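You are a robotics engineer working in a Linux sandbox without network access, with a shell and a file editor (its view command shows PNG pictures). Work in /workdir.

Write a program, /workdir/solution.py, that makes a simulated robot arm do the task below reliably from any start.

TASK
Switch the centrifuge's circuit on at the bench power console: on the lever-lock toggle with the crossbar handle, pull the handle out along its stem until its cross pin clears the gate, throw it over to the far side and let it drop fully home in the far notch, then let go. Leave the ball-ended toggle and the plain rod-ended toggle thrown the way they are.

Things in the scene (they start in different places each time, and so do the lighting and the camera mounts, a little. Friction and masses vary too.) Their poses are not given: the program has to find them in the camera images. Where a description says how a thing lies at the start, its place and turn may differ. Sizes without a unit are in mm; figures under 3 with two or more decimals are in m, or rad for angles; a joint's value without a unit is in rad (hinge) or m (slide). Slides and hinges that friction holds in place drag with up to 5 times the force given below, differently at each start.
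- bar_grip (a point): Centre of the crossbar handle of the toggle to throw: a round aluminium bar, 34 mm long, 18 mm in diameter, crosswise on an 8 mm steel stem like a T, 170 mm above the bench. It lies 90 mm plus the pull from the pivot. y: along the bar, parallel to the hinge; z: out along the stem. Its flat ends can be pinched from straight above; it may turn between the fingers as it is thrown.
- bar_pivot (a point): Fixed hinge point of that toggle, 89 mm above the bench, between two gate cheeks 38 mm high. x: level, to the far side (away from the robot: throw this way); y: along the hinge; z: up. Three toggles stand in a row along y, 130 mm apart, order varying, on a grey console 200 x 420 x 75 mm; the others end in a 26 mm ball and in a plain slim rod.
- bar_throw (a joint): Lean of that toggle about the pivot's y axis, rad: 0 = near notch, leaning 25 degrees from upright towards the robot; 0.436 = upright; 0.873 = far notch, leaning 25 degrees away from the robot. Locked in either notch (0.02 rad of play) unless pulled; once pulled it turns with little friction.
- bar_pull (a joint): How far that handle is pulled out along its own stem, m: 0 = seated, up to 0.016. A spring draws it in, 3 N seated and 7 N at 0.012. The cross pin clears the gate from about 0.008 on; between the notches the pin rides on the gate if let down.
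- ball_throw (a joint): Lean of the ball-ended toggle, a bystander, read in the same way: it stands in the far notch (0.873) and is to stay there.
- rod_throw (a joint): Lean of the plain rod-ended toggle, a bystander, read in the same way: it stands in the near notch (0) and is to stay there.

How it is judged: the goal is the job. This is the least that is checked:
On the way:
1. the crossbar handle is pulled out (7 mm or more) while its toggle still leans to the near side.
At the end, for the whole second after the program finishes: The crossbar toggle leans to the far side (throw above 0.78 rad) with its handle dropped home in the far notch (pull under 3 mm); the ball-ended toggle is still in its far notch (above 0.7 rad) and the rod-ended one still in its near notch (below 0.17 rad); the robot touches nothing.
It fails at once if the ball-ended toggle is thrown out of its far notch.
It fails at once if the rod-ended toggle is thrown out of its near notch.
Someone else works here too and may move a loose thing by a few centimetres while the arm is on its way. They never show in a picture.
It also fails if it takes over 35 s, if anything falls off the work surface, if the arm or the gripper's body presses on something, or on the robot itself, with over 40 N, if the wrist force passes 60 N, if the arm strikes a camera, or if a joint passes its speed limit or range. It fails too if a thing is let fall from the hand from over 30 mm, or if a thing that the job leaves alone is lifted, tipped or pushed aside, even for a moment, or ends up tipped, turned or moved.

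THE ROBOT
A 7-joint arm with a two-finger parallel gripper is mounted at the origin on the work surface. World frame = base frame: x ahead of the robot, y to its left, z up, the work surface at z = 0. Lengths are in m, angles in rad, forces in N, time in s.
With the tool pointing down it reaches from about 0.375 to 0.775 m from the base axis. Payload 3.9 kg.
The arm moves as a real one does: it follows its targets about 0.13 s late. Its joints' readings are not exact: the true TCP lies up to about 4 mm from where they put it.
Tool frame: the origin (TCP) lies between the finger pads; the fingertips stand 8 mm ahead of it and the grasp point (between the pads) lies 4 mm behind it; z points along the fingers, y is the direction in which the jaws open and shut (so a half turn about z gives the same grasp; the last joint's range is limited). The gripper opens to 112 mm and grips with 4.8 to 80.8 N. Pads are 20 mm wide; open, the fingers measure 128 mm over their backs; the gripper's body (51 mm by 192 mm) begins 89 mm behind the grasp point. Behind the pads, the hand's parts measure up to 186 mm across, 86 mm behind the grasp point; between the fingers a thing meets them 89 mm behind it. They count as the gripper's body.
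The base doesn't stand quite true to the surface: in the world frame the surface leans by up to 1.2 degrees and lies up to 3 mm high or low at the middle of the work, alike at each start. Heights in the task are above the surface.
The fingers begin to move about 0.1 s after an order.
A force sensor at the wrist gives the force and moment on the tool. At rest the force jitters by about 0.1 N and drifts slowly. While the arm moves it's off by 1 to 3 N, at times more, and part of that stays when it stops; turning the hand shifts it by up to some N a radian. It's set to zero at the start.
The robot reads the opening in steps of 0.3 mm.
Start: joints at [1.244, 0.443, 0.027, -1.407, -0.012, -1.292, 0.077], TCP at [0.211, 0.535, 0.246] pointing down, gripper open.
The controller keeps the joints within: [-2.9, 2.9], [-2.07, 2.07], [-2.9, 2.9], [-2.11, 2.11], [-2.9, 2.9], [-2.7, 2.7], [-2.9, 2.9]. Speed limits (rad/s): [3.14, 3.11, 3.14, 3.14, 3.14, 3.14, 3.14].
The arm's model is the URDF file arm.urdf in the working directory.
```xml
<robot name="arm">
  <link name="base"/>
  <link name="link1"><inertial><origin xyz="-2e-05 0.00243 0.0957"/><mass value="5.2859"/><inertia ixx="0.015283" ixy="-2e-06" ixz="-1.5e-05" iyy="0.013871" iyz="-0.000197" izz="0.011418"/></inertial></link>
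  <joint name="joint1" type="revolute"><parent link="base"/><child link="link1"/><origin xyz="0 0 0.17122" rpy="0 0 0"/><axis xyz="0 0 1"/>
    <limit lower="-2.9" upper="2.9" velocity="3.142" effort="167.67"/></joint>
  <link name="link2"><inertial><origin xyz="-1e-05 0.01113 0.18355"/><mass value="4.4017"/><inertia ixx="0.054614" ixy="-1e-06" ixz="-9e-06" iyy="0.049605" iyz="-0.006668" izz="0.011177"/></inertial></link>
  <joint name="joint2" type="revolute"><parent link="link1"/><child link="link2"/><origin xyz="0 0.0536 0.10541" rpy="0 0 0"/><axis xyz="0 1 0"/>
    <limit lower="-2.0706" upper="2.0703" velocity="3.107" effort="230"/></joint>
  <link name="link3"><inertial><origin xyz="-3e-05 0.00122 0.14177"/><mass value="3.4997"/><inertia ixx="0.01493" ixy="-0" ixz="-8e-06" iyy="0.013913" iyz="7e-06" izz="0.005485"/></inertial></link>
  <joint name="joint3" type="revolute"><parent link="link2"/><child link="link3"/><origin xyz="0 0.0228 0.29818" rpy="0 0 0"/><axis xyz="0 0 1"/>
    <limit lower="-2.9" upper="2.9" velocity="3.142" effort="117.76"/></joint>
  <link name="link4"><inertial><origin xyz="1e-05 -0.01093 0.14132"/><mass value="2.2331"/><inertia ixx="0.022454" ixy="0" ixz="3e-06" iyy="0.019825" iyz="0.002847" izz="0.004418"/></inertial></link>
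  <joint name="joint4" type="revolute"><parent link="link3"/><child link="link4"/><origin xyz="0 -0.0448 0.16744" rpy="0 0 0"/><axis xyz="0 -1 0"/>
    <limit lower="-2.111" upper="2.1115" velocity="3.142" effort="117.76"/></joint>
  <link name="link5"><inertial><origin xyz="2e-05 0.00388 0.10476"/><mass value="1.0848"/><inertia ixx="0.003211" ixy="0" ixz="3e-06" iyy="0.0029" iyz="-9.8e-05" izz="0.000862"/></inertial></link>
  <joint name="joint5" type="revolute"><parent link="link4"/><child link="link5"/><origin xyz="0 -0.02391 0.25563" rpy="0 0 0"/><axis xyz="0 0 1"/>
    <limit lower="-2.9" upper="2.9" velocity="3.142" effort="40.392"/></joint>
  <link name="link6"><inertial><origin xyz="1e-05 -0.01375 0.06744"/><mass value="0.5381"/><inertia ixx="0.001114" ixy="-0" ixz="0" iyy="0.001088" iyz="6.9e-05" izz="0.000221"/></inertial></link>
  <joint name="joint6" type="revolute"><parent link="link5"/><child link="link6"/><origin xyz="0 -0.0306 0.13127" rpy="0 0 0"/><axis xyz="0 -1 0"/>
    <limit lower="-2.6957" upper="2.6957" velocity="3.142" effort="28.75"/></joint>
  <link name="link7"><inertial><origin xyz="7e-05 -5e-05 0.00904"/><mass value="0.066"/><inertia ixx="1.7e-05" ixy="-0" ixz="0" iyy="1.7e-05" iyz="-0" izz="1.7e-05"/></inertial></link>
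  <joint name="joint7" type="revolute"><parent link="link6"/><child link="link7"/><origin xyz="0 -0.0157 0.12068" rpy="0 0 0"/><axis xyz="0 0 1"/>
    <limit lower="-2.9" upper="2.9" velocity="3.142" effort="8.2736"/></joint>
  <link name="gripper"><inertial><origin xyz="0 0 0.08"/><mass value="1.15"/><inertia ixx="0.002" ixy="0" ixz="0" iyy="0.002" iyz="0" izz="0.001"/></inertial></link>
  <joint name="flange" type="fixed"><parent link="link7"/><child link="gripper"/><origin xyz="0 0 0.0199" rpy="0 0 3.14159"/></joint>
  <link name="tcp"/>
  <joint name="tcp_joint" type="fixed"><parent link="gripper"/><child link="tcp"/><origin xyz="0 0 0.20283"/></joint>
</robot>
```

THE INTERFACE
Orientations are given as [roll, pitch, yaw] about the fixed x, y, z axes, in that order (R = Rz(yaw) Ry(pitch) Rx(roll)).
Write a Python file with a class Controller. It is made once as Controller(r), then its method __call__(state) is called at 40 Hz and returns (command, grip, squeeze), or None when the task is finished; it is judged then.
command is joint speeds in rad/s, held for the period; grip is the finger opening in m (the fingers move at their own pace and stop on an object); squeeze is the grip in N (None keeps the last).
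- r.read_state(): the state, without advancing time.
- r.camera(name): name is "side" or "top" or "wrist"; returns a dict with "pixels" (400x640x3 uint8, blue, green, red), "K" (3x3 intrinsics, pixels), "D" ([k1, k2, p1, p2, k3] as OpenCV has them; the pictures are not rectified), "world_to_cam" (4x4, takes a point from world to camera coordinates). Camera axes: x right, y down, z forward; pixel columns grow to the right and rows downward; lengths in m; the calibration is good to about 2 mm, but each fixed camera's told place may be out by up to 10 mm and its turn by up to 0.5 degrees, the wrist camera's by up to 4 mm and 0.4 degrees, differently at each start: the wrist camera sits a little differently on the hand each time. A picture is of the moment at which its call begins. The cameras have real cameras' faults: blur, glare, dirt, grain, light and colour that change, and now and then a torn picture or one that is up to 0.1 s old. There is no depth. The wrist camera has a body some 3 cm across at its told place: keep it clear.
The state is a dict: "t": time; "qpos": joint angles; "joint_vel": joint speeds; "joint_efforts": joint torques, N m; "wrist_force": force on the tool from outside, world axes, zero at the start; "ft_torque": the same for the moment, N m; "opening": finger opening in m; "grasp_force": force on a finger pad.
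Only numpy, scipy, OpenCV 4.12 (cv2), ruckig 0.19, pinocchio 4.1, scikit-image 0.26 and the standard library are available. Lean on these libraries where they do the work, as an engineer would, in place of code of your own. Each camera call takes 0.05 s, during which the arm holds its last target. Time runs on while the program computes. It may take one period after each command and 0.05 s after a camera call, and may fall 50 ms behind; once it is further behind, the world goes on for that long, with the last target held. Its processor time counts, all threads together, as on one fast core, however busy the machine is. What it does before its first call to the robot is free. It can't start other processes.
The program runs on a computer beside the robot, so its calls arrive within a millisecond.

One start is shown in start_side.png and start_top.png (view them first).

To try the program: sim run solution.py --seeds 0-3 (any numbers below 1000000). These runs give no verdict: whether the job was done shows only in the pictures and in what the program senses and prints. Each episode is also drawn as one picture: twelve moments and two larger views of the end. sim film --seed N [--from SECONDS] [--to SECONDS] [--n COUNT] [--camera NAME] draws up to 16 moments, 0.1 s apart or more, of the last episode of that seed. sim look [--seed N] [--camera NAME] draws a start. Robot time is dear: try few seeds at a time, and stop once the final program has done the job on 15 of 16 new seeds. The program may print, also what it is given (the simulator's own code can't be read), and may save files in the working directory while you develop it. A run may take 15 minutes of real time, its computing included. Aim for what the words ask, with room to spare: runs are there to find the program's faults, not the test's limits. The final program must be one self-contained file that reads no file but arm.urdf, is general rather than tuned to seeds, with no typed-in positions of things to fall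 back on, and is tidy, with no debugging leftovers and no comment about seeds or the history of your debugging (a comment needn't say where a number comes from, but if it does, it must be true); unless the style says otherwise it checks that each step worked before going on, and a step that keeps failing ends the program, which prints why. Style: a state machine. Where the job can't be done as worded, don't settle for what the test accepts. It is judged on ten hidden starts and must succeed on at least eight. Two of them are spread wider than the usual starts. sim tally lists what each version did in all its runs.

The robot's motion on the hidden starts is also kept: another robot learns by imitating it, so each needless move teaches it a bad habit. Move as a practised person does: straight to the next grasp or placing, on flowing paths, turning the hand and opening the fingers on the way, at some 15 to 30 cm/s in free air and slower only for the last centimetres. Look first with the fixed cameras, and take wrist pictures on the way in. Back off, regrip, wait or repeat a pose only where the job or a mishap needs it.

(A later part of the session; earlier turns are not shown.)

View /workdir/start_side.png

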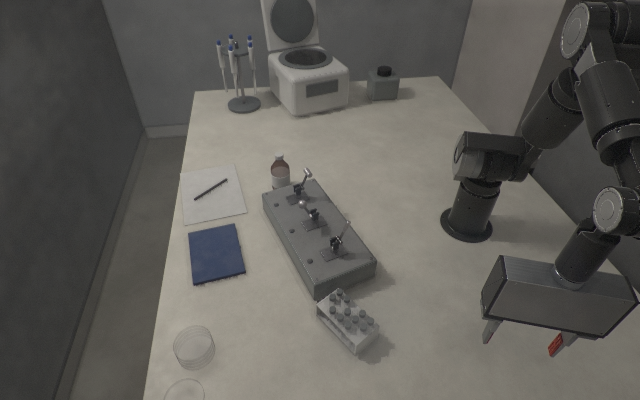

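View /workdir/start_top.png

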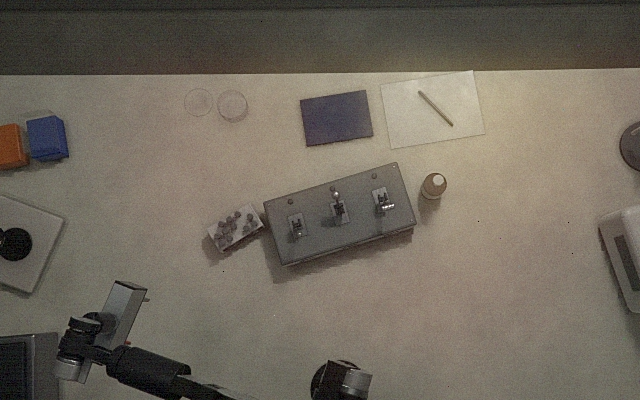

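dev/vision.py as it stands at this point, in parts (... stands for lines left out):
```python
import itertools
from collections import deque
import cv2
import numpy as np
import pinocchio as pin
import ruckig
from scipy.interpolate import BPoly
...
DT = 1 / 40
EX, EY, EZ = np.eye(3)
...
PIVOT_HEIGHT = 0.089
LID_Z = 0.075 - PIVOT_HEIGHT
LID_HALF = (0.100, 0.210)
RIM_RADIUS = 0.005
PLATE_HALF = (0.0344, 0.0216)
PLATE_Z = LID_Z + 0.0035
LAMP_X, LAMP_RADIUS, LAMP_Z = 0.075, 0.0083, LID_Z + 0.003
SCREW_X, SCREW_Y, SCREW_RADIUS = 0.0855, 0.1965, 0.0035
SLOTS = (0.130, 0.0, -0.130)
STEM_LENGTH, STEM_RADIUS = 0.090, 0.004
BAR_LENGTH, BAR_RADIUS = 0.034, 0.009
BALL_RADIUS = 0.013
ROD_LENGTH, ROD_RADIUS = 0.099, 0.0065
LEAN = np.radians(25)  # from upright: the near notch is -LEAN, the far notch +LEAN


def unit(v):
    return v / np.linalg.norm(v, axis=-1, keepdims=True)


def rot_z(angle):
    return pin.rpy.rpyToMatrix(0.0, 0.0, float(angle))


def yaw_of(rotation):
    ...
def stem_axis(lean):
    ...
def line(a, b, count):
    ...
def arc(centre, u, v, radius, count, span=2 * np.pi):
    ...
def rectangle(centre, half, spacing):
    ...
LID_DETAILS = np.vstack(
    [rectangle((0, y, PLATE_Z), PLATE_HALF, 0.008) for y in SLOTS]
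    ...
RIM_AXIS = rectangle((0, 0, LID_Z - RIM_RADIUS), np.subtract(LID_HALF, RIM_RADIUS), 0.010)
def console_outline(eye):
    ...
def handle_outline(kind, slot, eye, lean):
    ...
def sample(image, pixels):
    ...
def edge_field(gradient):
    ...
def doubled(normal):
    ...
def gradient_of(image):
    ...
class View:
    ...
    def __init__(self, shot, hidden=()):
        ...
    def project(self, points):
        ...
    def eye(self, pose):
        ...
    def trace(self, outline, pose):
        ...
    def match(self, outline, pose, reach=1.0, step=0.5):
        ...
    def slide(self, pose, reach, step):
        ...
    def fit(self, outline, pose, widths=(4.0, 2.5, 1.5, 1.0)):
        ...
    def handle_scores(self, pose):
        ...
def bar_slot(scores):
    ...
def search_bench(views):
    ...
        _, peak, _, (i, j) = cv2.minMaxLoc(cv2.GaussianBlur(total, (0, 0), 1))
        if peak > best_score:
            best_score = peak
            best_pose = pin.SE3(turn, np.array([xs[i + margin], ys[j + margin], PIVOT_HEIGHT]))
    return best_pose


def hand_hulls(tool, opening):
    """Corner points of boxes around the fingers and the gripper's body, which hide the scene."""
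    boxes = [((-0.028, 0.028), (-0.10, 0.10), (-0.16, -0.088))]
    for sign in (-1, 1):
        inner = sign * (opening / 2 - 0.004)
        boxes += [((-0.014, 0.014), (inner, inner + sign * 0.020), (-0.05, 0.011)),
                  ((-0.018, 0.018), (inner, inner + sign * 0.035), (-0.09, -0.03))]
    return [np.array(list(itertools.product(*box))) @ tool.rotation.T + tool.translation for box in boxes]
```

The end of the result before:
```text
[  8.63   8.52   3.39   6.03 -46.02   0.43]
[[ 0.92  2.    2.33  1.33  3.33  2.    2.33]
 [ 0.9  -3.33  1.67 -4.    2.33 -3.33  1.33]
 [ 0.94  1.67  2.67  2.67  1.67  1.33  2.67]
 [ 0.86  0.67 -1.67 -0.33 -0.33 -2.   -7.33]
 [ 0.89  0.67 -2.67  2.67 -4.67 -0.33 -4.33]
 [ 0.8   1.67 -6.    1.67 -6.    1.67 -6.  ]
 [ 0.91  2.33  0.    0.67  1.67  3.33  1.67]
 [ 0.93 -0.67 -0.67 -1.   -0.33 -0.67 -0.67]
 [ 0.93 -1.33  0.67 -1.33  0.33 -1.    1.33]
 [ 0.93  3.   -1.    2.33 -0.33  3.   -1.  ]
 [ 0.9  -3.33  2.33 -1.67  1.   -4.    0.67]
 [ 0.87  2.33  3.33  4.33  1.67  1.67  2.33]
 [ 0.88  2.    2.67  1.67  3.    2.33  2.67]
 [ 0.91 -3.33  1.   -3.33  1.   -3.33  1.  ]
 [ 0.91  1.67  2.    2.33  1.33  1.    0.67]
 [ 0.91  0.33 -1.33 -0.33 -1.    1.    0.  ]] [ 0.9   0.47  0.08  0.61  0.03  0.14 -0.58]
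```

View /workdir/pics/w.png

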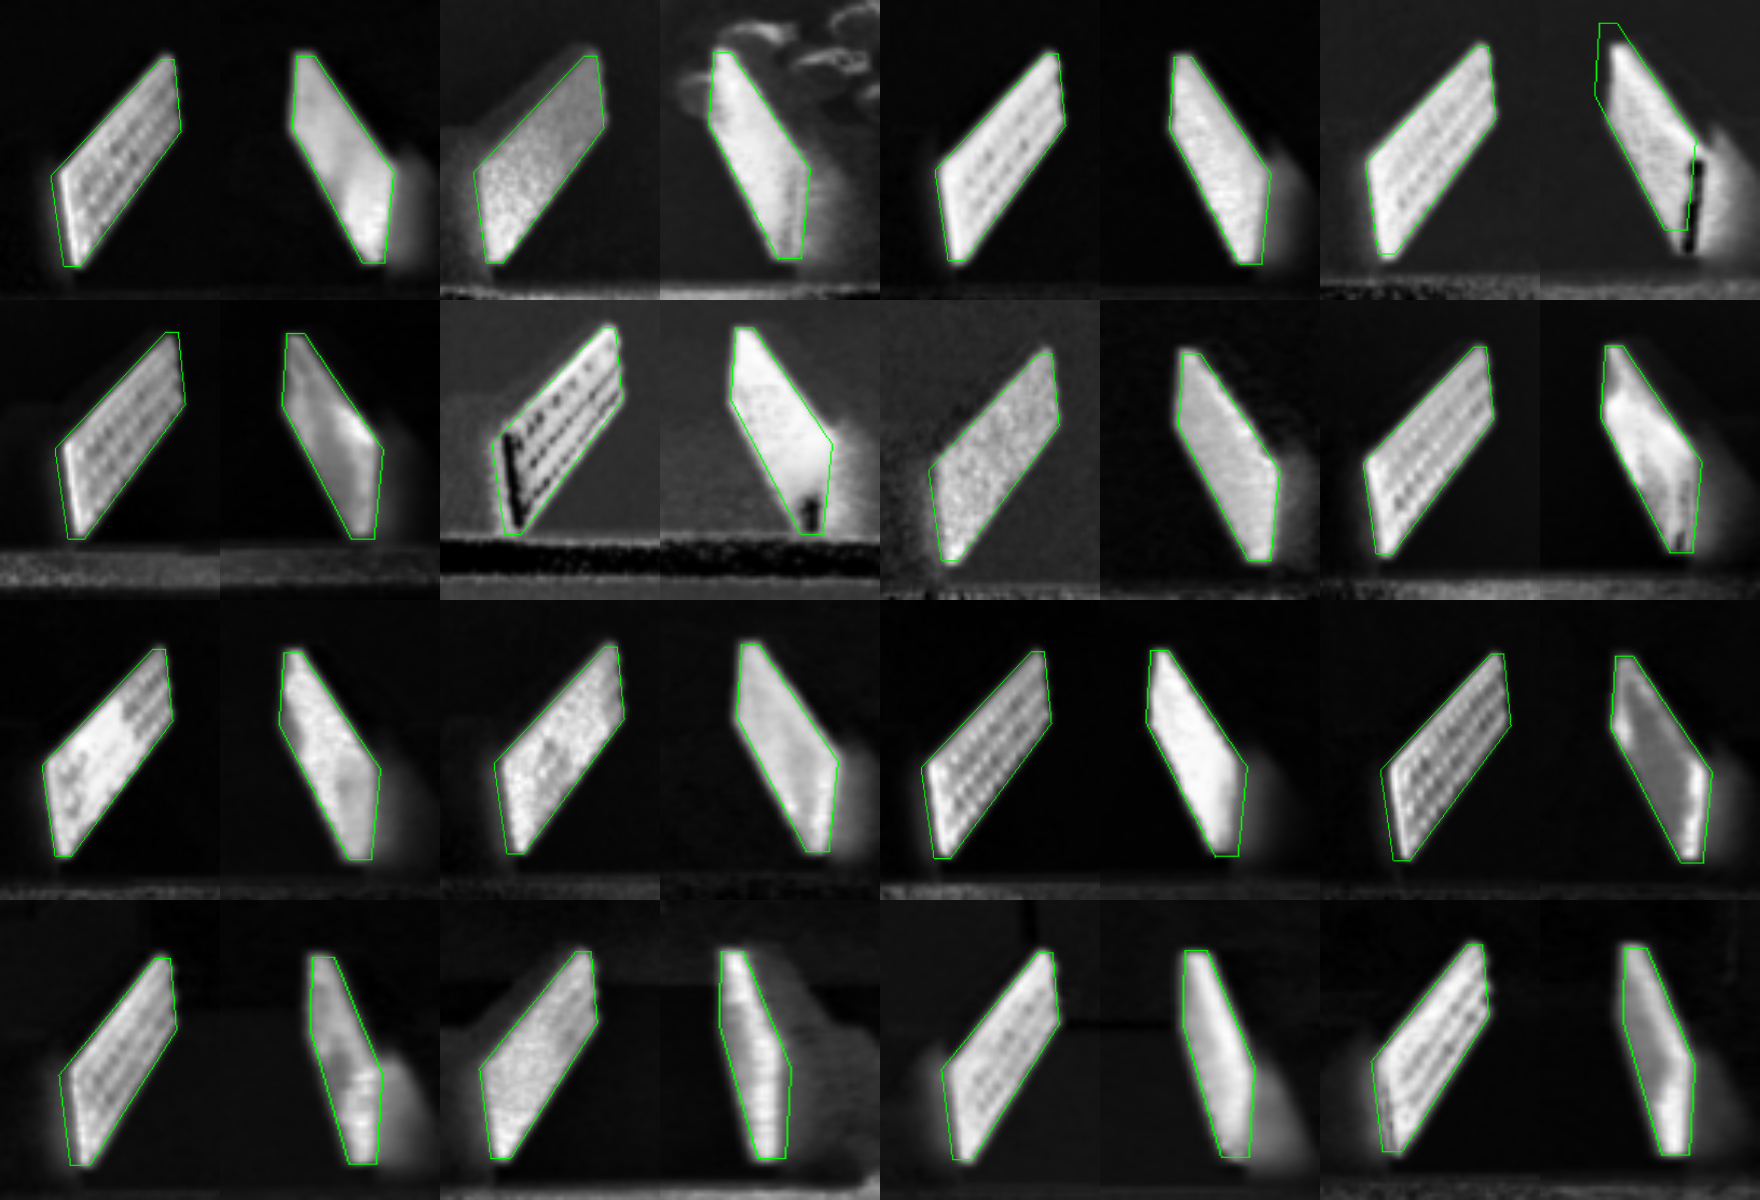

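```bash
cd /workdir; python3 - <<'E'
s=open('dev/vision.py').read()
s='''"""Switch on the lever-lock toggle with the crossbar handle.

States: look -> approach -> grip -> pull -> throw -> seat -> release -> verify.

The fixed cameras find the console and tell the handles apart by matching outlines to
the edges in their pictures; wrist pictures taken on the way in refine both. The hand
pinches the bar's flat ends from above and follows the toggle's arc, yielding to force.
"""
'''+s
s=s.replace('''

def unit(v)''','''
# Hand, in the tool frame.
GRASP_POINT = np.array([0.0, 0.0, -0.004])
PAD_X, PAD_Y, PAD_Z = (-0.0086, 0.0086), (0.0004, 0.0034), (-0.046, 0.006)  # a pad's red part; y from its face
OPENING = 0.064
LIGHT_SQUEEZE, FIRM_SQUEEZE = 8.0, 30.0

# Motion.
TRAVEL_SPEED, TRAVEL_ACCELERATION = 0.28, 0.7
MAX_JOINT_SPEED = 2.0
PICTURE_DISTANCES = (0.14, 0.028)  # way still to go when a wrist picture is taken
CLEARANCE = 0.045                  # this far above the bar the fingers are clear of all handles
PULL = 0.012                       # midway between clearing the gate and the end of the stem's travel

# Checks.
MIN_CONSOLE_MATCH, MIN_BAR_MATCH, MIN_PAD_MATCH, MIN_LEAD = 0.35, 0.3, 0.6, 0.25
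MAX_PICTURES, MAX_TRIES = 6, 3


def unit(v)''',1)
a=s.index('def hand_hulls')
s=s[:a]+'''def box_corners(tool, *ranges):
    return np.array(list(itertools.product(*ranges))) @ tool.rotation.T + tool.translation


def hand_hulls(tool, opening):
    """Corner points of boxes around the fingers and the gripper's body, which hide the scene."""
    hulls = [box_corners(tool, (-0.028, 0.028), (-0.10, 0.10), (-0.16, -0.088))]
    for sign in (-1, 1):
        inner = sign * (opening / 2 - 0.004)
        hulls += [box_corners(tool, (-0.014, 0.014), (inner, inner + sign * 0.020), (-0.05, 0.011)),
                  box_corners(tool, (-0.018, 0.018), (inner, inner + sign * 0.035), (-0.09, -0.03))]
    return hulls


def mount_correction(shot, tool, opening):
    """Shift of the wrist camera that puts the red finger pads where the picture shows them."""
    zoom, border, reach = 3, 4, 9
    view = View(shot)
    _, green, red = cv2.split(cv2.GaussianBlur(shot["pixels"].astype(np.float32), (0, 0), 0.7))
    redness = (red - green) / (red + green + 8)
    score = 0
    for sign in (-1, 1):
        pad = box_corners(tool, PAD_X, sign * np.add(PAD_Y, opening / 2), PAD_Z)
        pixels = view.project(pad)
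        low, high = pixels.min(axis=0).astype(int) - border, pixels.max(axis=0).astype(int) + border + 1
        mask = np.zeros((high - low)[::-1] * zoom, np.float32)
        cv2.fillConvexPoly(mask, cv2.convexHull(((pixels - low + 0.5) * zoom).astype(np.int32)), 1)
        patch = redness[low[1] - reach:high[1] + reach, low[0] - reach:high[0] + reach]
        score += cv2.matchTemplate(cv2.resize(patch, None, fx=zoom, fy=zoom), mask, cv2.TM_CCOEFF_NORMED) / 2
    _, peak, _, place = cv2.minMaxLoc(score)
    correction = np.eye(4)
    if peak > MIN_PAD_MATCH:
        depth = view.from_world.act(pad.mean(axis=0))[2]
        correction[:2, 3] = (np.array(place) / zoom - reach) * depth / view.K[0, 0]
    return correction


# -------------------------------------------------------------------- motion

class Arm:
    """Turns targets for the grasp point and the yaw of the upright hand into joint speeds."""

    def __init__(self):
        self.model = pin.buildModelFromUrdf("arm.urdf")
        self.data = self.model.createData()
        self.tcp = self.model.getFrameId("tcp")
        self.target = None

    def tool(self, joints):
        pin.framesForwardKinematics(self.model, self.data, np.asarray(joints))
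        return self.data.oMf[self.tcp].copy()

    def speeds_to(self, point, yaw):
        rotation = pin.rpy.rpyToMatrix(np.pi, 0.0, float(yaw))
        tool = self.tool(self.target)
        error = np.r_[point - rotation @ GRASP_POINT - tool.translation, pin.log3(rotation @ tool.rotation.T)]
        jacobian = pin.computeFrameJacobian(self.model, self.data, self.target, self.tcp, pin.LOCAL_WORLD_ALIGNED)
        step = jacobian.T @ np.linalg.solve(jacobian @ jacobian.T + 1e-5 * np.eye(6), error)
        step /= max(1.0, np.abs(step).max() / (MAX_JOINT_SPEED * DT))
        step = np.clip(step, self.model.lowerPositionLimit + 0.02 - self.target,
                       self.model.upperPositionLimit - 0.02 - self.target)
        self.target = self.target + step
        return step / DT


class Glide:
    """Jerk-limited motion of some coordinates to a goal that may change on the way."""

    def __init__(self, start, acceleration):
        self.position = np.atleast_1d(start).astype(float)
        size = len(self.position)
        self.planner = ruckig.Ruckig(size, DT)
        self.input, self.output = ruckig.InputParameter(size), ruckig.OutputParameter(size)
        self.input.current_position = self.position.tolist()
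        self.input.max_acceleration = [acceleration] * size
        self.input.max_jerk = [8 * acceleration] * size
        self.arrived = False

    def step(self, goal, speed):
        self.input.target_position = np.atleast_1d(goal).tolist()
        self.input.max_velocity = [speed] * len(self.position)
        self.arrived = self.planner.update(self.input, self.output) == ruckig.Result.Finished
        self.output.pass_to_input(self.input)
        self.position = np.array(self.output.new_position)
        return self.position.squeeze()[()]


class Swoop:
    """Path that passes over the handles and bends down onto the goal, the hand turning on the way."""

    def __init__(self, start, start_yaw, goal, goal_yaw):
        above = np.r_[goal[:2], max(start[2], goal[2] + min(0.11, np.linalg.norm(goal - start)))]
        controls = np.array([start, above, above, (above + goal) / 2, goal])
        self.points = BPoly(controls[:, None], [0, 1])(np.linspace(0, 1, 400))
        self.way = np.r_[0, np.cumsum(np.linalg.norm(np.diff(self.points, axis=0), axis=1))]
        self.length = self.way[-1]
        self.yaws = start_yaw, goal_yaw

    def at(self, way):
        """Position and yaw at a distance along the path."""
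        share = np.clip(way / (0.8 * self.length), 0, 1)
        return np.r_[[np.interp(way, self.way, column) for column in self.points.T],
                     np.interp(share * (2 - share), (0, 1), self.yaws)]


# ------------------------------------------------------------- state machine

class Controller:
    """Each state is a generator: it yields one command per period and returns the next state."""

    def __init__(self, robot):
        self.robot = robot
        self.arm = Arm()
        self.state = None
        self.forces = deque(maxlen=3)
        self.force_zero = np.zeros(3)
        self.mount = np.eye(4)
        self.console, self.slot = None, None
        self.point, self.yaw = None, None                        # the hand's target
        self.pivot, self.lean, self.drawn = None, None, None     # the held toggle's target
        self.fingers = (OPENING, LIGHT_SQUEEZE)
        self.mishaps = {}
        self.machine = self.run()

    def __call__(self, state):
        self.state = state
        self.forces.append(state["wrist_force"])
        return next(self.machine, None)

    def run(self):
        self.arm.target = np.array(self.state["qpos"])
        tool = self.arm.tool(self.arm.target)
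        self.point, self.yaw = tool.act(GRASP_POINT), yaw_of(tool.rotation)
        step = self.look
        while step is not None:
            step = yield from step()

    def mishap(self, reason, remedy):
        """The state that deals with a failed check, until the same check has failed too often."""
        self.mishaps[reason] = self.mishaps.get(reason, 0) + 1
        if self.mishaps[reason] < MAX_TRIES:
            print(f"Trying again: {reason}.")
            return remedy
        print(f"Giving up: {reason}.")
        return self.give_up

    # Commands

    def move(self, point, yaw):
        self.point, self.yaw = point, yaw
        return (self.arm.speeds_to(point, yaw), *self.fingers)

    def hold(self):
        return self.move(self.point, self.yaw)

    def guide(self):
        """Lead the held bar to its target lean and pull, giving way sideways and at the stem's end stop."""
        turn = rot_z(self.yaw)
        axis = turn @ stem_axis(self.lean)
        tension, _, sideways = self.loads()
        give = (sideways - np.clip(sideways, -2, 2)) * turn[:, 1] - max(tension - 15, 0) * axis
        self.pivot = self.pivot + 3e-4 * DT * give
        return self.move(self.pivot + (STEM_LENGTH + self.drawn) * axis, self.yaw)

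    def let_go(self):
        """Open the fingers and rise clear of the handles. Returns whether the fingers opened."""
        self.fingers = (OPENING, FIRM_SQUEEZE)
        deadline = self.state["t"] + 1.5
        while self.state["opening"] < BAR_LENGTH + 0.005:
            if self.state["t"] > deadline:
                return False
            yield self.hold()
        self.pivot = None
        rise, goal = Glide(self.point, TRAVEL_ACCELERATION), self.point + CLEARANCE * EZ
        while not rise.arrived or np.abs(self.state["joint_vel"]).max() > 0.05:
            yield self.move(rise.step(goal, TRAVEL_SPEED), self.yaw)
        return True

    # Senses

    def grasp_point(self):
        return self.arm.tool(self.state["qpos"]).act(GRASP_POINT)

    def toggle(self):
        """Lean and pull of the held toggle, from the arm's joints."""
        x, _, z = (self.grasp_point() - self.pivot) @ rot_z(self.yaw)
        return np.arctan2(x, z), np.hypot(x, z) - STEM_LENGTH

    def loads(self):
        """Force on the hand: inward along the stem, against the throw, and along the bar."""
        force = (np.mean(self.forces, axis=0) - self.force_zero) @ rot_z(self.yaw)
        axis = stem_axis(self.toggle()[0])
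        return -force @ axis, -force @ np.cross(EY, axis), force[1]

    def holding(self):
        return abs(self.state["opening"] - BAR_LENGTH) < 0.003 and self.state["grasp_force"] > 3

    def bar_goal(self):
        """Position and yaw for gripping the bar in its near notch."""
        centre = SLOTS[self.slot] * EY + STEM_LENGTH * stem_axis(-LEAN)
        return np.r_[self.console.act(centre), yaw_of(self.console.rotation)]

    def wrist_view(self):
        """A wrist picture and the console's pose in it, or None for the pose if it doesn't match."""
        shot = self.robot.camera("wrist")
        view = View({**shot, "world_to_cam": self.mount @ shot["world_to_cam"]},
                    hand_hulls(self.arm.tool(self.state["qpos"]), self.state["opening"]))
        pose, match = view.locate(self.console, reach=40, step=2)
        return view, pose if match > MIN_CONSOLE_MATCH else None

    def sight_bar(self):
        """Update the console's pose and the bar's slot from a wrist picture, if it is clear about them."""
        view, pose = self.wrist_view()
        if pose is None:
            return False
        slot, lead = bar_slot(view.handle_scores(pose))
        eye = view.eye(pose)
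        bar = handle_outline("bar", slot, eye, -LEAN)
        pose = view.fit(np.vstack([console_outline(eye), bar, bar]), pose, widths=(2.0, 1.0))
        if lead < (MIN_LEAD if slot == self.slot else 2 * MIN_LEAD) or view.match(bar, pose)[0] < MIN_BAR_MATCH:
            return False
        self.console, self.slot = pose, slot
        return True

    # States

    def look(self):
        """Find the console and the crossbar with the fixed cameras."""
        views = [View(self.robot.camera(name)) for name in ("top", "side")]
        rough = search_bench(views)
        self.mount = mount_correction(self.robot.camera("wrist"), self.arm.tool(self.state["qpos"]),
                                      self.state["opening"])
        sightings = [(view, *view.locate(rough, reach=10, step=1)) for view in views]
        found = [(view, pose) for view, pose, match in sightings if match > MIN_CONSOLE_MATCH]
        if not found:
            yield self.arm.speeds_to(self.point, self.yaw), self.state["opening"], None
            return self.mishap("the fixed cameras don't show the console", self.look)
        self.console = pin.SE3.Interpolate(found[0][1], found[-1][1], 0.5)
        self.slot, _ = bar_slot(sum(view.handle_scores(pose) for view, pose in found))
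        return self.approach

    def approach(self):
        """Swoop onto the bar, staying clear of the handles until the wrist camera has confirmed it."""
        planned = self.bar_goal()
        path = Swoop(self.point, self.yaw, planned[:3], planned[3])
        progress, correction = Glide(0.0, TRAVEL_ACCELERATION), Glide(np.zeros(4), 0.3)
        pictures = deque(PICTURE_DISTANCES)
        way, confirmed, misses = 0.0, False, 0
        while pictures or not (confirmed and correction.arrived and way > path.length - 1e-4):
            left = path.length - way
            if pictures and left < pictures[0]:
                pictures.popleft()
                if self.sight_bar():
                    confirmed = True
                else:
                    misses += 1
                    if misses == MAX_PICTURES:
                        return self.mishap("the wrist camera doesn't show the crossbar", self.look)
                    if not confirmed:
                        pictures.appendleft(max(left - 0.03, CLEARANCE + 0.001))
                    elif left > 0.012:
                        pictures.append(left - 0.01)
            change = self.bar_goal() - planned
            offset = correction.step(change, 0.2)
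            lined_up = confirmed and np.linalg.norm((change - offset)[:2]) < 0.012
            way = progress.step(path.length if lined_up else max(path.length - CLEARANCE, 0),
                                min(TRAVEL_SPEED, 0.04 + 1.9 * left))
            target = path.at(way) + offset
            yield self.move(target[:3], target[3])
            if np.linalg.norm(np.mean(self.forces, axis=0)) > 15:
                yield from self.let_go()
                return self.mishap("the hand met something on the way in", self.approach)
        return self.grip

    def grip(self):
        """Close lightly on the bar's ends, let the hand centre itself, then squeeze."""
        self.fingers = (BAR_LENGTH - 0.010, LIGHT_SQUEEZE)
        self.pivot = self.point - STEM_LENGTH * rot_z(self.yaw) @ stem_axis(-LEAN)
        self.lean, self.drawn = -LEAN, 0.0
        deadline = self.state["t"] + 2.5
        while self.state["t"] < deadline:
            if self.state["opening"] > BAR_LENGTH + 0.012:
                self.force_zero = np.mean(self.forces, axis=0)
            if self.holding() and abs(self.loads()[2]) < 8:
                self.fingers = (self.fingers[0], FIRM_SQUEEZE)
                if self.state["grasp_force"] > FIRM_SQUEEZE / 2:
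                    return self.pull
            yield self.guide()
        yield from self.let_go()
        return self.mishap("the fingers didn't close on the bar's ends", self.approach)

    def pull(self):
        """Draw the handle out along its stem until the cross pin is clear of the gate."""
        draw = Glide(self.drawn, 0.25)
        deadline = self.state["t"] + 2.0
        while self.holding() and self.state["t"] < deadline:
            if draw.arrived and self.toggle()[1] > PULL - 0.002:
                return self.throw
            self.drawn = draw.step(PULL, 0.035)
            yield self.guide()
        return self.mishap("the handle didn't come out with the hand", self.release)

    def throw(self):
        """Swing the handle over, the last few millimetres slowly, until it meets its far stop."""
        swing = Glide(self.lean, 4.0)
        while not swing.arrived:
            self.lean = swing.step(LEAN + 0.04, np.clip(7 * (LEAN - self.lean), 0.08, 1.2))
            yield self.guide()
            if not self.holding():
                return self.mishap("the bar slipped from the fingers", self.release)
            if self.loads()[1] > 12:
                break
        for _ in range(10):
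            yield self.guide()
        return self.seat

    def seat(self):
        """Let the handle down along its stem until the notch takes the spring's load."""
        lower = Glide(self.drawn, 0.25)
        while not lower.arrived and self.loads()[0] > -4:
            self.drawn = lower.step(-0.004, np.clip(6 * self.drawn, 0.008, 0.035))
            yield self.guide()
        return self.release

    def release(self):
        if (yield from self.let_go()):
            return self.verify
        return self.mishap("the fingers don't open", self.release)

    def verify(self):
        """See from above that the bar is seated in the far notch."""
        view, pose = self.wrist_view()
        print([view.match(handle_outline("bar", self.slot, view.eye(pose), l), pose)[0] for l in (LEAN,-LEAN)])
        yield self.hold()

    def give_up(self):
        if self.pivot is not None:
            yield from self.let_go()
'''
a=s.index('    def slide');b=s.index('    def fit')
s=s[:a]+'''    def locate(self, guess, reach, step):
        """The console's pose within reach pixels of a guess, and how well it matches."""
        outline = console_outline(self.eye(guess))
        _, shift = self.match(outline, guess, reach, step)
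        pixels = self.project(guess.translation + 1e-3 * np.array([0 * EX, EX, EY]))
        move = 1e-3 * np.linalg.solve((pixels[1:] - pixels[0]).T, shift)
        pose = self.fit(outline, pin.SE3(guess.rotation, guess.translation + (*move, 0)))
        return pose, self.match(outline, pose)[0]

'''+s[b:]
open('solution.py','w').write(s)
E
cat > dev/wrap.txt <<'E'


import pickle
_Base=Controller
class _R:
    def __init__(s,r,o): s.r=r;s.o=o;s.pics=[]
    def camera(s,n):
        c=s.r.camera(n);s.pics.append((n,s.o.state,c,s.o.phase));return c
class Controller(_Base):
    def __init__(s,r):
        super().__init__(_R(r,s));s.log=[];s.phase=''
        for n in 'look approach grip pull throw seat release verify'.split():
            def w(n=n,f=getattr(s,n)):
                s.phase=n;return f()
            setattr(s,n,w)
    def sight_bar(s):
        g=s.bar_goal();ok=super().sight_bar();print('sight',round(s.state['t'],2),ok,s.slot,(s.bar_goal()*1e3).round(1),((s.bar_goal()-g)*1e3).round(1));return ok
    def __call__(s,st):
        o=super().__call__(st);h=s.pivot is not None
        s.log.append(dict(st=st,ph=s.phase,pt=s.point,q=s.arm.target,gp=s.grasp_point(),x=(s.lean,s.drawn,*s.toggle(),*s.loads()) if h else None))
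        if o is None:
            k=int(abs(s.robot.pics[0][2]['world_to_cam'][0,3])*1e7);print('key',k)
            pickle.dump((s.log,s.robot.pics,s.mount,s.console.homogeneous if s.console is not None else None,s.slot),open(f'data/key_{k}.pkl','wb'))
        return o
E
cat > dev/go.sh <<'E'
cat solution.py dev/wrap.txt $2 > dev/logged.py
sim run dev/logged.py --seeds $1 | tee /tmp/out
awk '/^seed [0-9]+:/{s=$2+0} /key /{print "mv data/key_"$2".pkl data/r"s".pkl"}' /tmp/out | sh
E
cat > dev/show.py <<'E'
import pickle,sys,numpy as np
np.set_printoptions(precision=1,suppress=True,linewidth=200)
log=pickle.load(open(f'data/r{sys.argv[1]}.pkl','rb'))[0]
for l in log[::int(sys.argv[2])]:
    if l['x']: print(f"{l['st']['t']:.3f} {l['ph']:7s}",' '.join(f'{v:6.1f}' for v in np.array(l['x'])*[1e3,1e3,1e3,1e3,1,1,1]),f"{l['st']['opening']*1e3:.1f} {l['st']['grasp_force']:.1f}")
E
bash dev/go.sh 0; python3 dev/show.py 0 1
```

```text
seed 0: ran (7.82 s, 0.09 s of it while the program computed)
  peaks (forces smoothed over 0.04 s; joint_speed as a share of its limit): {'wrist_N': 9.17, 'joint_speed': 0.16}
  printed:
    sight 1.97 True 0 [523.9 178.5 172.2 273.7] [ 1.7 -1.8  5.8  7.3]
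    sight 2.62 True 0 [522.5 180.  171.8 274.6] [-1.4  1.5 -0.4  0.9]
    Trying again: the handle didn't come out with the hand.
    [-0.06612254513634576, 0.7883262634277344]
    key 106094
seed 0 drawn, picture: /workdir/pics/film_17_0.png
1 run
3.142 grip    -436.3    0.0 -413.3    3.6    0.0    0.0    0.0 64.0 0.0
3.167 grip    -436.3    0.0 -418.1    2.7    0.0    0.0    0.0 64.0 0.0
3.192 grip    -436.3    0.0 -422.5    1.9    0.0    0.0    0.0 64.0 0.0
3.217 grip    -436.3    0.0 -426.0    1.3    0.0    0.0    0.0 64.0 0.0
3.242 grip    -436.3    0.0 -428.4    0.9    0.0    0.0    0.0 64.0 0.0
3.267 grip    -436.3    0.0 -429.8    0.6    0.0    0.0    0.0 63.1 0.0
3.292 grip    -436.3    0.0 -430.1    0.5    0.0    0.0    0.0 61.4 0.0
3.317 grip    -436.3    0.0 -429.9    0.4    0.0    0.0    0.0 58.9 0.0
3.342 grip    -436.3    0.0 -429.4    0.4    0.0    0.0    0.0 56.3 0.0
3.367 grip    -436.3    0.0 -429.0    0.3    0.0    0.0    0.0 53.5 0.0
3.392 grip    -436.3    0.0 -428.7    0.3    0.0    0.0    0.0 50.4 0.0
3.417 grip    -436.3    0.0 -428.5    0.3    0.0    0.0    0.0 47.5 0.0
3.442 grip    -436.3    0.0 -428.4    0.3    0.1   -0.0    0.1 44.4 0.0
3.467 grip    -436.3    0.0 -428.4    0.3    0.1    0.1    0.1 41.3 0.0
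3.492 grip    -436.3    0.0 -428.3    0.3    0.0    0.1    0.2 38.2 0.0
3.517 grip    -436.3    0.0 -428.3    0.3    0.0    0.1    0.2 35.1 0.0
3.542 grip    -436.3    0.0 -428.5    0.3   -0.2    0.1    0.4 34.0 8.2
3.567 pull    -436.3    0.0 -428.4    0.3   -0.3    0.1    0.4 34.0 29.9
3.592 pull    -436.3    0.0 -428.4    0.3   -0.5    0.0    0.6 34.0 30.0
3.617 pull    -436.3    0.1 -428.4    0.3   -0.6    0.1    0.5 34.0 30.0
3.642 pull    -436.3    0.3 -428.4    0.3   -0.5    0.1    0.5 34.0 30.0
3.667 pull    -436.3    0.7 -428.4    0.3   -0.5    0.0    0.5 34.0 30.0
3.692 pull    -436.3    1.1 -428.4    0.3   -0.5    0.0    0.4 34.0 30.0
3.717 pull    -436.3    1.7 -428.4    0.3   -0.5    0.0    0.5 34.0 30.0
3.742 pull    -436.3    2.5 -428.5    0.3   -0.5    0.1    0.5 34.0 30.0
3.767 pull    -436.3    3.3 -428.4    0.3   -0.6    0.1    0.5 34.0 30.0
3.792 pull    -436.3    4.1 -428.4    0.3   -0.6    0.1    0.4 34.0 30.0
3.817 pull    -436.3    5.0 -428.4    0.3   -0.5   -0.0    0.5 34.0 30.0
3.842 pull    -436.3    5.9 -428.4    0.3   -0.5    0.0    0.5 34.0 30.0
3.867 pull    -436.3    6.7 -428.5    0.3   -0.5    0.1    0.5 34.0 30.0
3.892 pull    -436.3    7.6 -428.5    0.3   -0.4    0.1    0.4 34.0 30.0
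3.917 pull    -436.3    8.5 -429.0    0.4    1.2   -0.1    0.4 34.0 30.0
3.942 pull    -436.3    9.3 -430.0    0.6    2.9   -0.3    0.3 34.0 30.0
3.967 pull    -436.3   10.1 -431.5    1.1    4.7   -0.7   -0.4 34.0 30.0
3.992 pull    -436.3   10.7 -432.0    1.9    4.8   -1.3   -1.8 34.0 30.0
4.017 pull    -436.3   11.2 -431.9    2.8    5.0   -1.7   -3.6 34.0 30.0
4.042 pull    -436.3   11.6 -431.6    3.8    5.0   -1.9   -4.9 34.0 30.0
4.067 pull    -436.3   11.8 -431.3    4.8    5.1   -1.7   -5.7 34.0 30.0
4.092 pull    -436.3   11.9 -431.2    5.7    5.3   -1.4   -6.2 34.0 30.0
4.117 pull    -436.3   12.0 -431.0    6.5    5.7   -1.2   -6.7 34.0 30.0
4.142 pull    -436.3   12.0 -430.9    7.2    6.1   -0.8   -6.9 34.0 30.0
4.167 pull    -436.3   12.0 -430.8    7.7    6.3   -0.7   -6.8 34.0 30.0
4.192 pull    -436.3   12.0 -430.7    8.1    6.4   -0.6   -6.6 34.0 30.0
4.217 pull    -436.3   12.0 -430.7    8.4    6.5   -0.7   -6.4 34.0 30.0
4.242 pull    -436.3   12.0 -430.7    8.6    6.6   -0.8   -6.3 34.0 30.0
4.267 pull    -436.3   12.0 -430.7    8.7    6.7   -0.9   -6.2 34.0 30.0
4.292 pull    -436.3   12.0 -430.7    8.7    6.9   -0.8   -6.1 34.0 30.0
4.317 pull    -436.3   12.0 -430.8    8.7    7.0   -0.9   -6.0 34.0 30.0
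4.342 pull    -436.3   12.0 -430.8    8.7    7.1   -0.9   -6.0 34.0 30.0
4.367 pull    -436.3   12.0 -430.8    8.7    7.1   -1.0   -6.0 34.0 30.0
4.392 pull    -436.3   12.0 -430.8    8.7    7.1   -1.0   -6.1 34.0 30.0
4.417 pull    -436.3   12.0 -430.8    8.7    7.1   -1.1   -6.0 34.0 30.0
4.442 pull    -436.3   12.0 -430.8    8.7    7.1   -1.1   -6.1 34.0 30.0
4.467 pull    -436.3   12.0 -430.8    8.7    7.2   -1.1   -6.0 34.0 30.0
4.492 pull    -436.3   12.0 -430.8    8.7    7.2   -1.0   -6.0 34.0 30.0
4.517 pull    -436.3   12.0 -430.8    8.7    7.2   -0.9   -6.0 34.0 30.0
4.542 pull    -436.3   12.0 -430.8    8.7    7.2   -0.9   -6.0 34.0 30.0
4.567 pull    -436.3   12.0 -430.8    8.7    7.1   -1.0   -6.0 34.0 30.0
4.592 pull    -436.3   12.0 -430.8    8.7    7.1   -1.1   -6.0 34.0 30.0
4.617 pull    -436.3   12.0 -430.8    8.7    7.2   -1.0   -6.1 34.0 30.0
4.642 pull    -436.3   12.0 -430.8    8.7    7.1   -1.1   -6.1 34.0 30.0
4.667 pull    -436.3   12.0 -430.8    8.7    7.1   -1.0   -6.2 34.0 30.0
4.692 pull    -436.3   12.0 -430.8    8.7    7.1   -1.0   -6.1 34.0 30.0
4.717 pull    -436.3   12.0 -430.8    8.7    7.1   -1.0   -6.1 34.0 30.0
4.742 pull    -436.3   12.0 -430.7    8.7    7.1   -1.0   -6.0 34.0 30.0
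4.767 pull    -436.3   12.0 -430.8    8.7    7.1   -1.0   -6.0 34.0 30.0
4.792 pull    -436.3   12.0 -430.7    8.7    7.1   -1.0   -6.1 34.0 30.0
4.817 pull    -436.3   12.0 -430.8    8.7    7.1   -1.0   -6.1 34.0 30.0
4.842 pull    -436.3   12.0 -430.8    8.7    7.1   -1.1   -6.0 34.0 30.0
4.867 pull    -436.3   12.0 -430.8    8.7    7.1   -1.1   -6.0 34.0 30.0
4.892 pull    -436.3   12.0 -430.8    8.7    7.1   -1.1   -6.0 34.0 30.0
4.917 pull    -436.3   12.0 -430.8    8.7    7.1   -1.1   -6.0 34.0 30.0
4.942 pull    -436.3   12.0 -430.8    8.7    7.1   -1.2   -6.0 34.0 30.0
4.967 pull    -436.3   12.0 -430.8    8.7    7.1   -1.2   -6.0 34.0 30.0
4.992 pull    -436.3   12.0 -430.8    8.7    7.0   -1.2   -6.1 34.0 30.0
5.017 pull    -436.3   12.0 -430.8    8.7    7.0   -1.1   -6.1 34.0 30.0
5.042 pull    -436.3   12.0 -430.8    8.7    7.0   -1.0   -6.2 34.0 30.0
5.067 pull    -436.3   12.0 -430.8    8.7    7.0   -1.0   -6.1 34.0 30.0
5.092 pull    -436.3   12.0 -430.7    8.7    7.1   -1.0   -6.1 34.0 30.0
5.117 pull    -436.3   12.0 -430.8    8.7    7.1   -1.0   -6.0 34.0 30.0
5.142 pull    -436.3   12.0 -430.8    8.7    7.1   -1.1   -6.0 34.0 30.0
5.167 pull    -436.3   12.0 -430.8    8.7    7.1   -1.0   -6.1 34.0 30.0
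5.192 pull    -436.3   12.0 -430.8    8.7    7.1   -1.0   -6.1 34.0 30.0
5.217 pull    -436.3   12.0 -430.8    8.7    7.1   -1.0   -6.1 34.0 30.0
5.242 pull    -436.3   12.0 -430.8    8.7    7.1   -1.1   -6.1 34.0 30.0
5.267 pull    -436.3   12.0 -430.8    8.7    7.1   -1.1   -6.1 34.0 30.0
5.292 pull    -436.3   12.0 -430.8    8.7    7.0   -1.1   -6.0 34.0 30.0
5.317 pull    -436.3   12.0 -430.8    8.7    7.0   -1.0   -6.1 34.0 30.0
5.342 pull    -436.3   12.0 -430.8    8.7    7.0   -1.0   -6.1 34.0 30.0
5.367 pull    -436.3   12.0 -430.8    8.7    7.1   -1.1   -6.1 34.0 30.0
5.392 pull    -436.3   12.0 -430.7    8.7    7.1   -1.1   -6.1 34.0 30.0
5.417 pull    -436.3   12.0 -430.8    8.7    7.1   -1.1   -6.0 34.0 30.0
5.442 pull    -436.3   12.0 -430.8    8.7    7.0   -1.0   -6.0 34.0 30.0
5.467 pull    -436.3   12.0 -430.8    8.7    7.1   -1.0   -6.0 34.0 30.0
5.492 pull    -436.3   12.0 -430.8    8.7    7.0   -1.1   -6.0 34.0 30.0
5.517 pull    -436.3   12.0 -430.8    8.7    7.1   -1.1   -6.1 34.0 30.0
5.542 pull    -436.3   12.0 -430.8    8.7    7.1   -1.1   -6.1 34.0 30.0
5.567 release -436.3   12.0 -430.8    8.7    7.1   -1.0   -6.1 34.0 30.0
5.592 release -436.3   12.0 -430.8    8.7    7.1   -0.9   -6.1 34.0 30.0
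5.617 release -436.3   12.0 -430.8    8.7    7.0   -1.0   -6.0 34.0 30.0
5.642 release -436.3   12.0 -430.8    8.7    7.1   -1.0   -6.0 34.0 30.0
5.667 release -436.3   12.0 -430.8    8.7    7.0   -1.1   -6.0 34.0 30.0
5.692 release -436.3   12.0 -434.1    8.9    4.9   -0.9   -3.9 34.8 0.1
5.717 release -436.3   12.0 -439.8    9.2    2.7   -0.4   -2.0 36.5 0.0
```

```bash
cd /workdir; python3 - <<'E'
s=open('solution.py').read()
a=s.index('    def guide');b=s.index('    def let_go')
s=s[:a]+'''    def guide(self):
        """Lead the held bar to its target lean and pull.

        The arm sags under the spring, so the pull is trimmed by what the joints read.
        The hand gives way sideways, and along the stem should that reach its end stop.
        """
        turn = rot_z(self.yaw)
        tension, _, sideways = self.loads()
        self.pulls.append(self.drawn)
        shortfall = self.pulls[0] - self.toggle()[1]
        self.trim = np.clip(self.trim + DT * min(3 * shortfall, YIELD * (MAX_TENSION - tension)), -0.003, 0.008)
        self.pivot = self.pivot + DT * YIELD * (sideways - np.clip(sideways, -2, 2)) * turn[:, 1]
        radius = STEM_LENGTH + self.drawn + self.trim
        return self.move(self.pivot + radius * turn @ stem_axis(self.lean), self.yaw)

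'''+s[b:]
s=s.replace('''
# Checks.''','''LAG_PERIODS = 6                    # how late the arm follows its target
YIELD = 0.001                      # m/s by which the hand gives way per newton
MAX_TENSION = 20.0

# Checks.''')
s=s.replace('''        self.fingers = (OPENING, LIGHT_SQUEEZE)
''','''        self.pulls, self.trim = None, None
        self.fingers = (OPENING, LIGHT_SQUEEZE)
''')
s=s.replace('''-LEAN, 0.0
''','''-LEAN, 0.0
        self.pulls, self.trim = deque(maxlen=LAG_PERIODS), 0.0
''')
s=s.replace('''                self.force_zero = np.mean(self.forces, axis=0)
''','''                self.force_zero, self.trim = np.mean(self.forces, axis=0), 0.0
''')
open('solution.py','w').write(s)
E
bash dev/go.sh 0; python3 dev/show.py 0 2
```

```text
seed 0: ran (9.34 s, 0.09 s of it while the program computed)
  peaks (forces smoothed over 0.04 s; joint_speed as a share of its limit): {'wrist_N': 14.42, 'joint_speed': 0.16}
  printed:
    sight 1.97 True 0 [523.9 178.5 172.2 273.7] [ 1.7 -1.8  5.8  7.3]
    sight 2.62 True 0 [522.5 180.  171.8 274.6] [-1.4  1.5 -0.4  0.9]
    [0.22984015941619873, 0.012777484022080898]
    key 106094
seed 0 drawn, picture: /workdir/pics/film_18_0.png
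1 run
3.142 grip    -436.3    0.0 -413.3    3.6    0.0    0.0    0.0 64.0 0.0
3.192 grip    -436.3    0.0 -422.5    1.9    0.0    0.0    0.0 64.0 0.0
3.242 grip    -436.3    0.0 -428.3    0.8    0.0    0.0    0.0 64.0 0.0
3.292 grip    -436.3    0.0 -430.1    0.3    0.0    0.0    0.0 61.4 0.0
3.342 grip    -436.3    0.0 -429.6    0.2    0.0    0.0    0.0 56.3 0.0
3.392 grip    -436.3    0.0 -429.1    0.2    0.0    0.0    0.0 50.4 0.0
3.442 grip    -436.3    0.0 -429.0    0.2    0.1   -0.0    0.1 44.4 0.0
3.492 grip    -436.3    0.0 -428.9    0.2    0.1    0.1    0.2 38.2 0.0
3.542 grip    -436.3    0.0 -429.0    0.2   -0.1    0.1    0.4 34.0 8.2
3.592 pull    -436.3    0.0 -429.0    0.2   -0.5    0.1    0.5 34.0 30.0
3.642 pull    -436.3    0.3 -429.0    0.2   -0.5    0.1    0.4 34.0 30.0
3.692 pull    -436.3    1.1 -429.0    0.2   -0.4    0.0    0.3 34.0 30.0
3.742 pull    -436.3    2.5 -429.0    0.2   -0.5    0.1    0.3 34.0 30.0
3.792 pull    -436.3    4.1 -429.0    0.2   -0.5    0.1    0.3 34.0 30.0
3.842 pull    -436.3    5.9 -429.0    0.2   -0.5    0.0    0.3 34.0 30.0
3.892 pull    -436.3    7.6 -429.1    0.2   -0.4    0.1    0.3 34.0 30.0
3.942 pull    -436.3    9.3 -430.4    0.6    3.0   -0.3    0.2 34.0 30.0
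3.992 pull    -436.3   10.7 -432.3    2.0    5.0   -1.2   -2.1 34.0 30.0
4.042 pull    -436.3   11.6 -431.9    4.4    5.3   -1.8   -5.3 34.0 30.0
4.092 pull    -436.3   11.9 -431.4    6.9    5.8   -1.3   -6.3 34.0 30.0
4.142 pull    -436.3   12.0 -431.0    9.0    6.7   -0.6   -6.5 34.0 30.0
4.192 throw   -436.2   12.0 -430.7   10.5    7.2   -0.3   -6.3 34.0 30.0
4.242 throw   -434.1   12.0 -430.6   11.4    7.5   -0.5   -5.8 34.0 30.0
4.292 throw   -425.9   12.0 -430.6   11.9    7.9   -0.5   -5.5 34.0 30.0
4.342 throw   -408.4   12.0 -430.9   12.1    8.2   -0.8   -5.2 34.0 30.0
4.392 throw   -380.9   12.0 -432.2   12.2    8.4   -1.6   -5.1 34.0 30.0
4.442 throw   -343.4   12.0 -432.9   12.5    8.8   -1.8   -5.2 34.0 30.0
4.492 throw   -296.0   12.0 -423.0   13.8    9.4    0.0   -5.9 34.0 30.0
4.542 throw   -240.7   12.0 -405.9   15.5    9.3    3.2   -4.4 34.0 30.0
4.592 throw   -181.3   12.0 -371.3   16.4    9.6    4.8   -1.6 34.0 30.0
4.642 throw   -121.3   12.0 -317.9   16.4    9.7    4.3   -1.7 34.0 30.0
4.692 throw    -61.3   12.0 -263.0   15.8    8.8    4.0   -2.5 34.0 30.0
4.742 throw     -1.3   12.0 -207.9   15.0    8.4    4.2   -2.6 34.0 30.0
4.792 throw     58.7   12.0 -152.2   14.1    8.4    4.3   -2.6 34.0 30.0
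4.842 throw    118.7   12.0  -95.3   13.2    8.3    4.1   -2.4 34.0 30.0
4.892 throw    178.7   12.0  -37.5   12.4    7.8    3.9   -2.6 34.0 30.0
4.942 throw    238.7   12.0   20.9   11.8    7.4    3.6   -2.5 34.0 30.0
4.992 throw    297.2   12.0   79.8   11.3    7.1    3.6   -2.8 34.0 30.0
5.042 throw    350.7   12.0  139.1   11.0    7.3    3.7   -3.2 34.0 30.0
5.092 throw    395.3   12.0  198.0   10.8    7.7    3.9   -3.0 34.0 30.0
5.142 throw    429.9   12.0  254.6   10.5    7.9    4.2   -2.4 34.0 30.0
5.192 throw    454.5   12.0  305.9   10.3    7.8    4.1   -3.0 34.0 30.0
5.242 throw    469.1   12.0  349.4   10.2    6.9    3.6   -2.9 34.0 30.0
5.292 throw    474.2   12.0  383.7   10.1    6.9    3.3   -2.7 34.0 30.0
5.342 throw    472.8   12.0  408.0   10.1    7.2    3.3   -2.3 34.0 30.0
5.392 throw    469.0   12.0  422.3   10.2    7.3    3.5   -1.9 34.0 30.0
5.442 throw    466.8   12.0  428.3   10.4    7.5    3.6   -1.8 34.0 30.0
5.492 throw    468.8   12.0  428.9   10.7    7.3    3.8   -2.0 34.0 30.0
5.542 throw    472.8   12.0  428.8   10.9    7.4    3.6   -2.1 34.0 30.0
5.592 throw    475.9   12.0  428.8   11.2    7.8    3.6   -2.1 34.0 30.0
5.642 throw    476.3   12.0  429.0   11.6    7.9    3.8   -2.1 34.0 30.0
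5.692 throw    476.3   12.0  429.3   12.1    7.8    4.0   -2.3 34.0 30.0
5.742 throw    476.3   12.0  429.6   12.4    7.9    4.2   -1.8 34.0 30.0
5.792 throw    476.3   12.0  430.6   12.5    8.0    3.9   -2.3 34.0 30.0
5.842 throw    476.3   12.0  431.0   12.6    8.0    3.7   -2.6 34.0 30.0
5.892 throw    476.3   12.0  431.1   12.6    8.0    3.8   -2.2 34.0 30.0
5.942 seat     476.3   12.0  431.1   12.6    8.0    3.8   -2.1 34.0 30.0
5.992 seat     476.3   11.7  431.1   12.6    8.0    3.8   -2.1 34.0 30.0
6.042 seat     476.3   10.9  431.1   12.6    8.0    3.8   -2.0 34.0 30.0
6.092 seat     476.3    9.5  431.1   12.6    7.9    3.8   -2.2 34.0 30.0
6.142 seat     476.3    7.9  431.1   12.6    8.0    3.8   -2.2 34.0 30.0
6.192 seat     476.3    6.1  430.9   12.5    7.7    3.8   -2.0 34.0 30.0
6.242 seat     476.3    4.4  431.8   11.6    7.1    4.0   -1.3 34.0 30.0
6.292 seat     476.3    2.8  433.5    9.9    6.9    4.4    1.2 34.0 30.0
6.342 seat     476.3    1.5  436.0    8.0    6.1    4.1    4.2 34.0 30.0
6.392 seat     476.3    0.9  436.8    5.8    5.5    4.0    5.3 34.0 30.0
6.442 seat     476.3    0.8  437.3    3.9    5.1    4.4    6.0 34.0 30.0
6.492 seat     476.3    1.1  438.5    2.4    4.6    4.3    6.4 34.0 30.0
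6.542 seat     476.3    1.4  439.1    1.5    4.2    4.3    5.9 34.0 30.0
6.592 seat     476.3    1.7  439.2    1.1    4.0    4.4    4.8 34.0 30.0
6.642 seat     476.3    1.5  439.2    1.0    3.7    4.3    3.9 34.0 30.0
6.692 seat     476.3    1.1  439.2    1.0    3.7    4.4    3.2 34.0 30.0
6.742 seat     476.3    0.6  439.2    1.0    3.8    4.4    2.9 34.0 30.0
6.792 seat     476.3    0.3  439.3    1.0    3.6    4.3    2.4 34.0 30.0
6.842 seat     476.3   -0.1  440.7    0.8    2.8    4.5    2.1 34.0 30.0
6.892 seat     476.3   -0.5  444.6    0.8    1.3    4.5    1.8 34.0 30.0
6.942 seat     476.3   -0.9  449.6    0.8    0.6    4.5    1.3 34.0 30.0
6.992 seat     476.3   -1.3  457.2    0.7   -0.3    4.4    0.4 34.0 30.0
7.042 seat     476.3   -1.7  465.0    0.7   -1.9    4.3   -0.9 34.0 30.0
7.092 release  476.3   -1.9  471.7    0.7   -4.2    4.9   -1.5 34.0 30.0
7.142 release  476.3   -1.9  473.4    0.6   -8.5    7.4   -0.3 34.0 30.0
7.192 release  476.3   -1.9  474.2    0.6  -12.0    9.4    0.2 34.0 30.0
7.242 release  476.3   -1.9  481.9    0.2   -4.0    3.3    0.3 36.5 0.0
```

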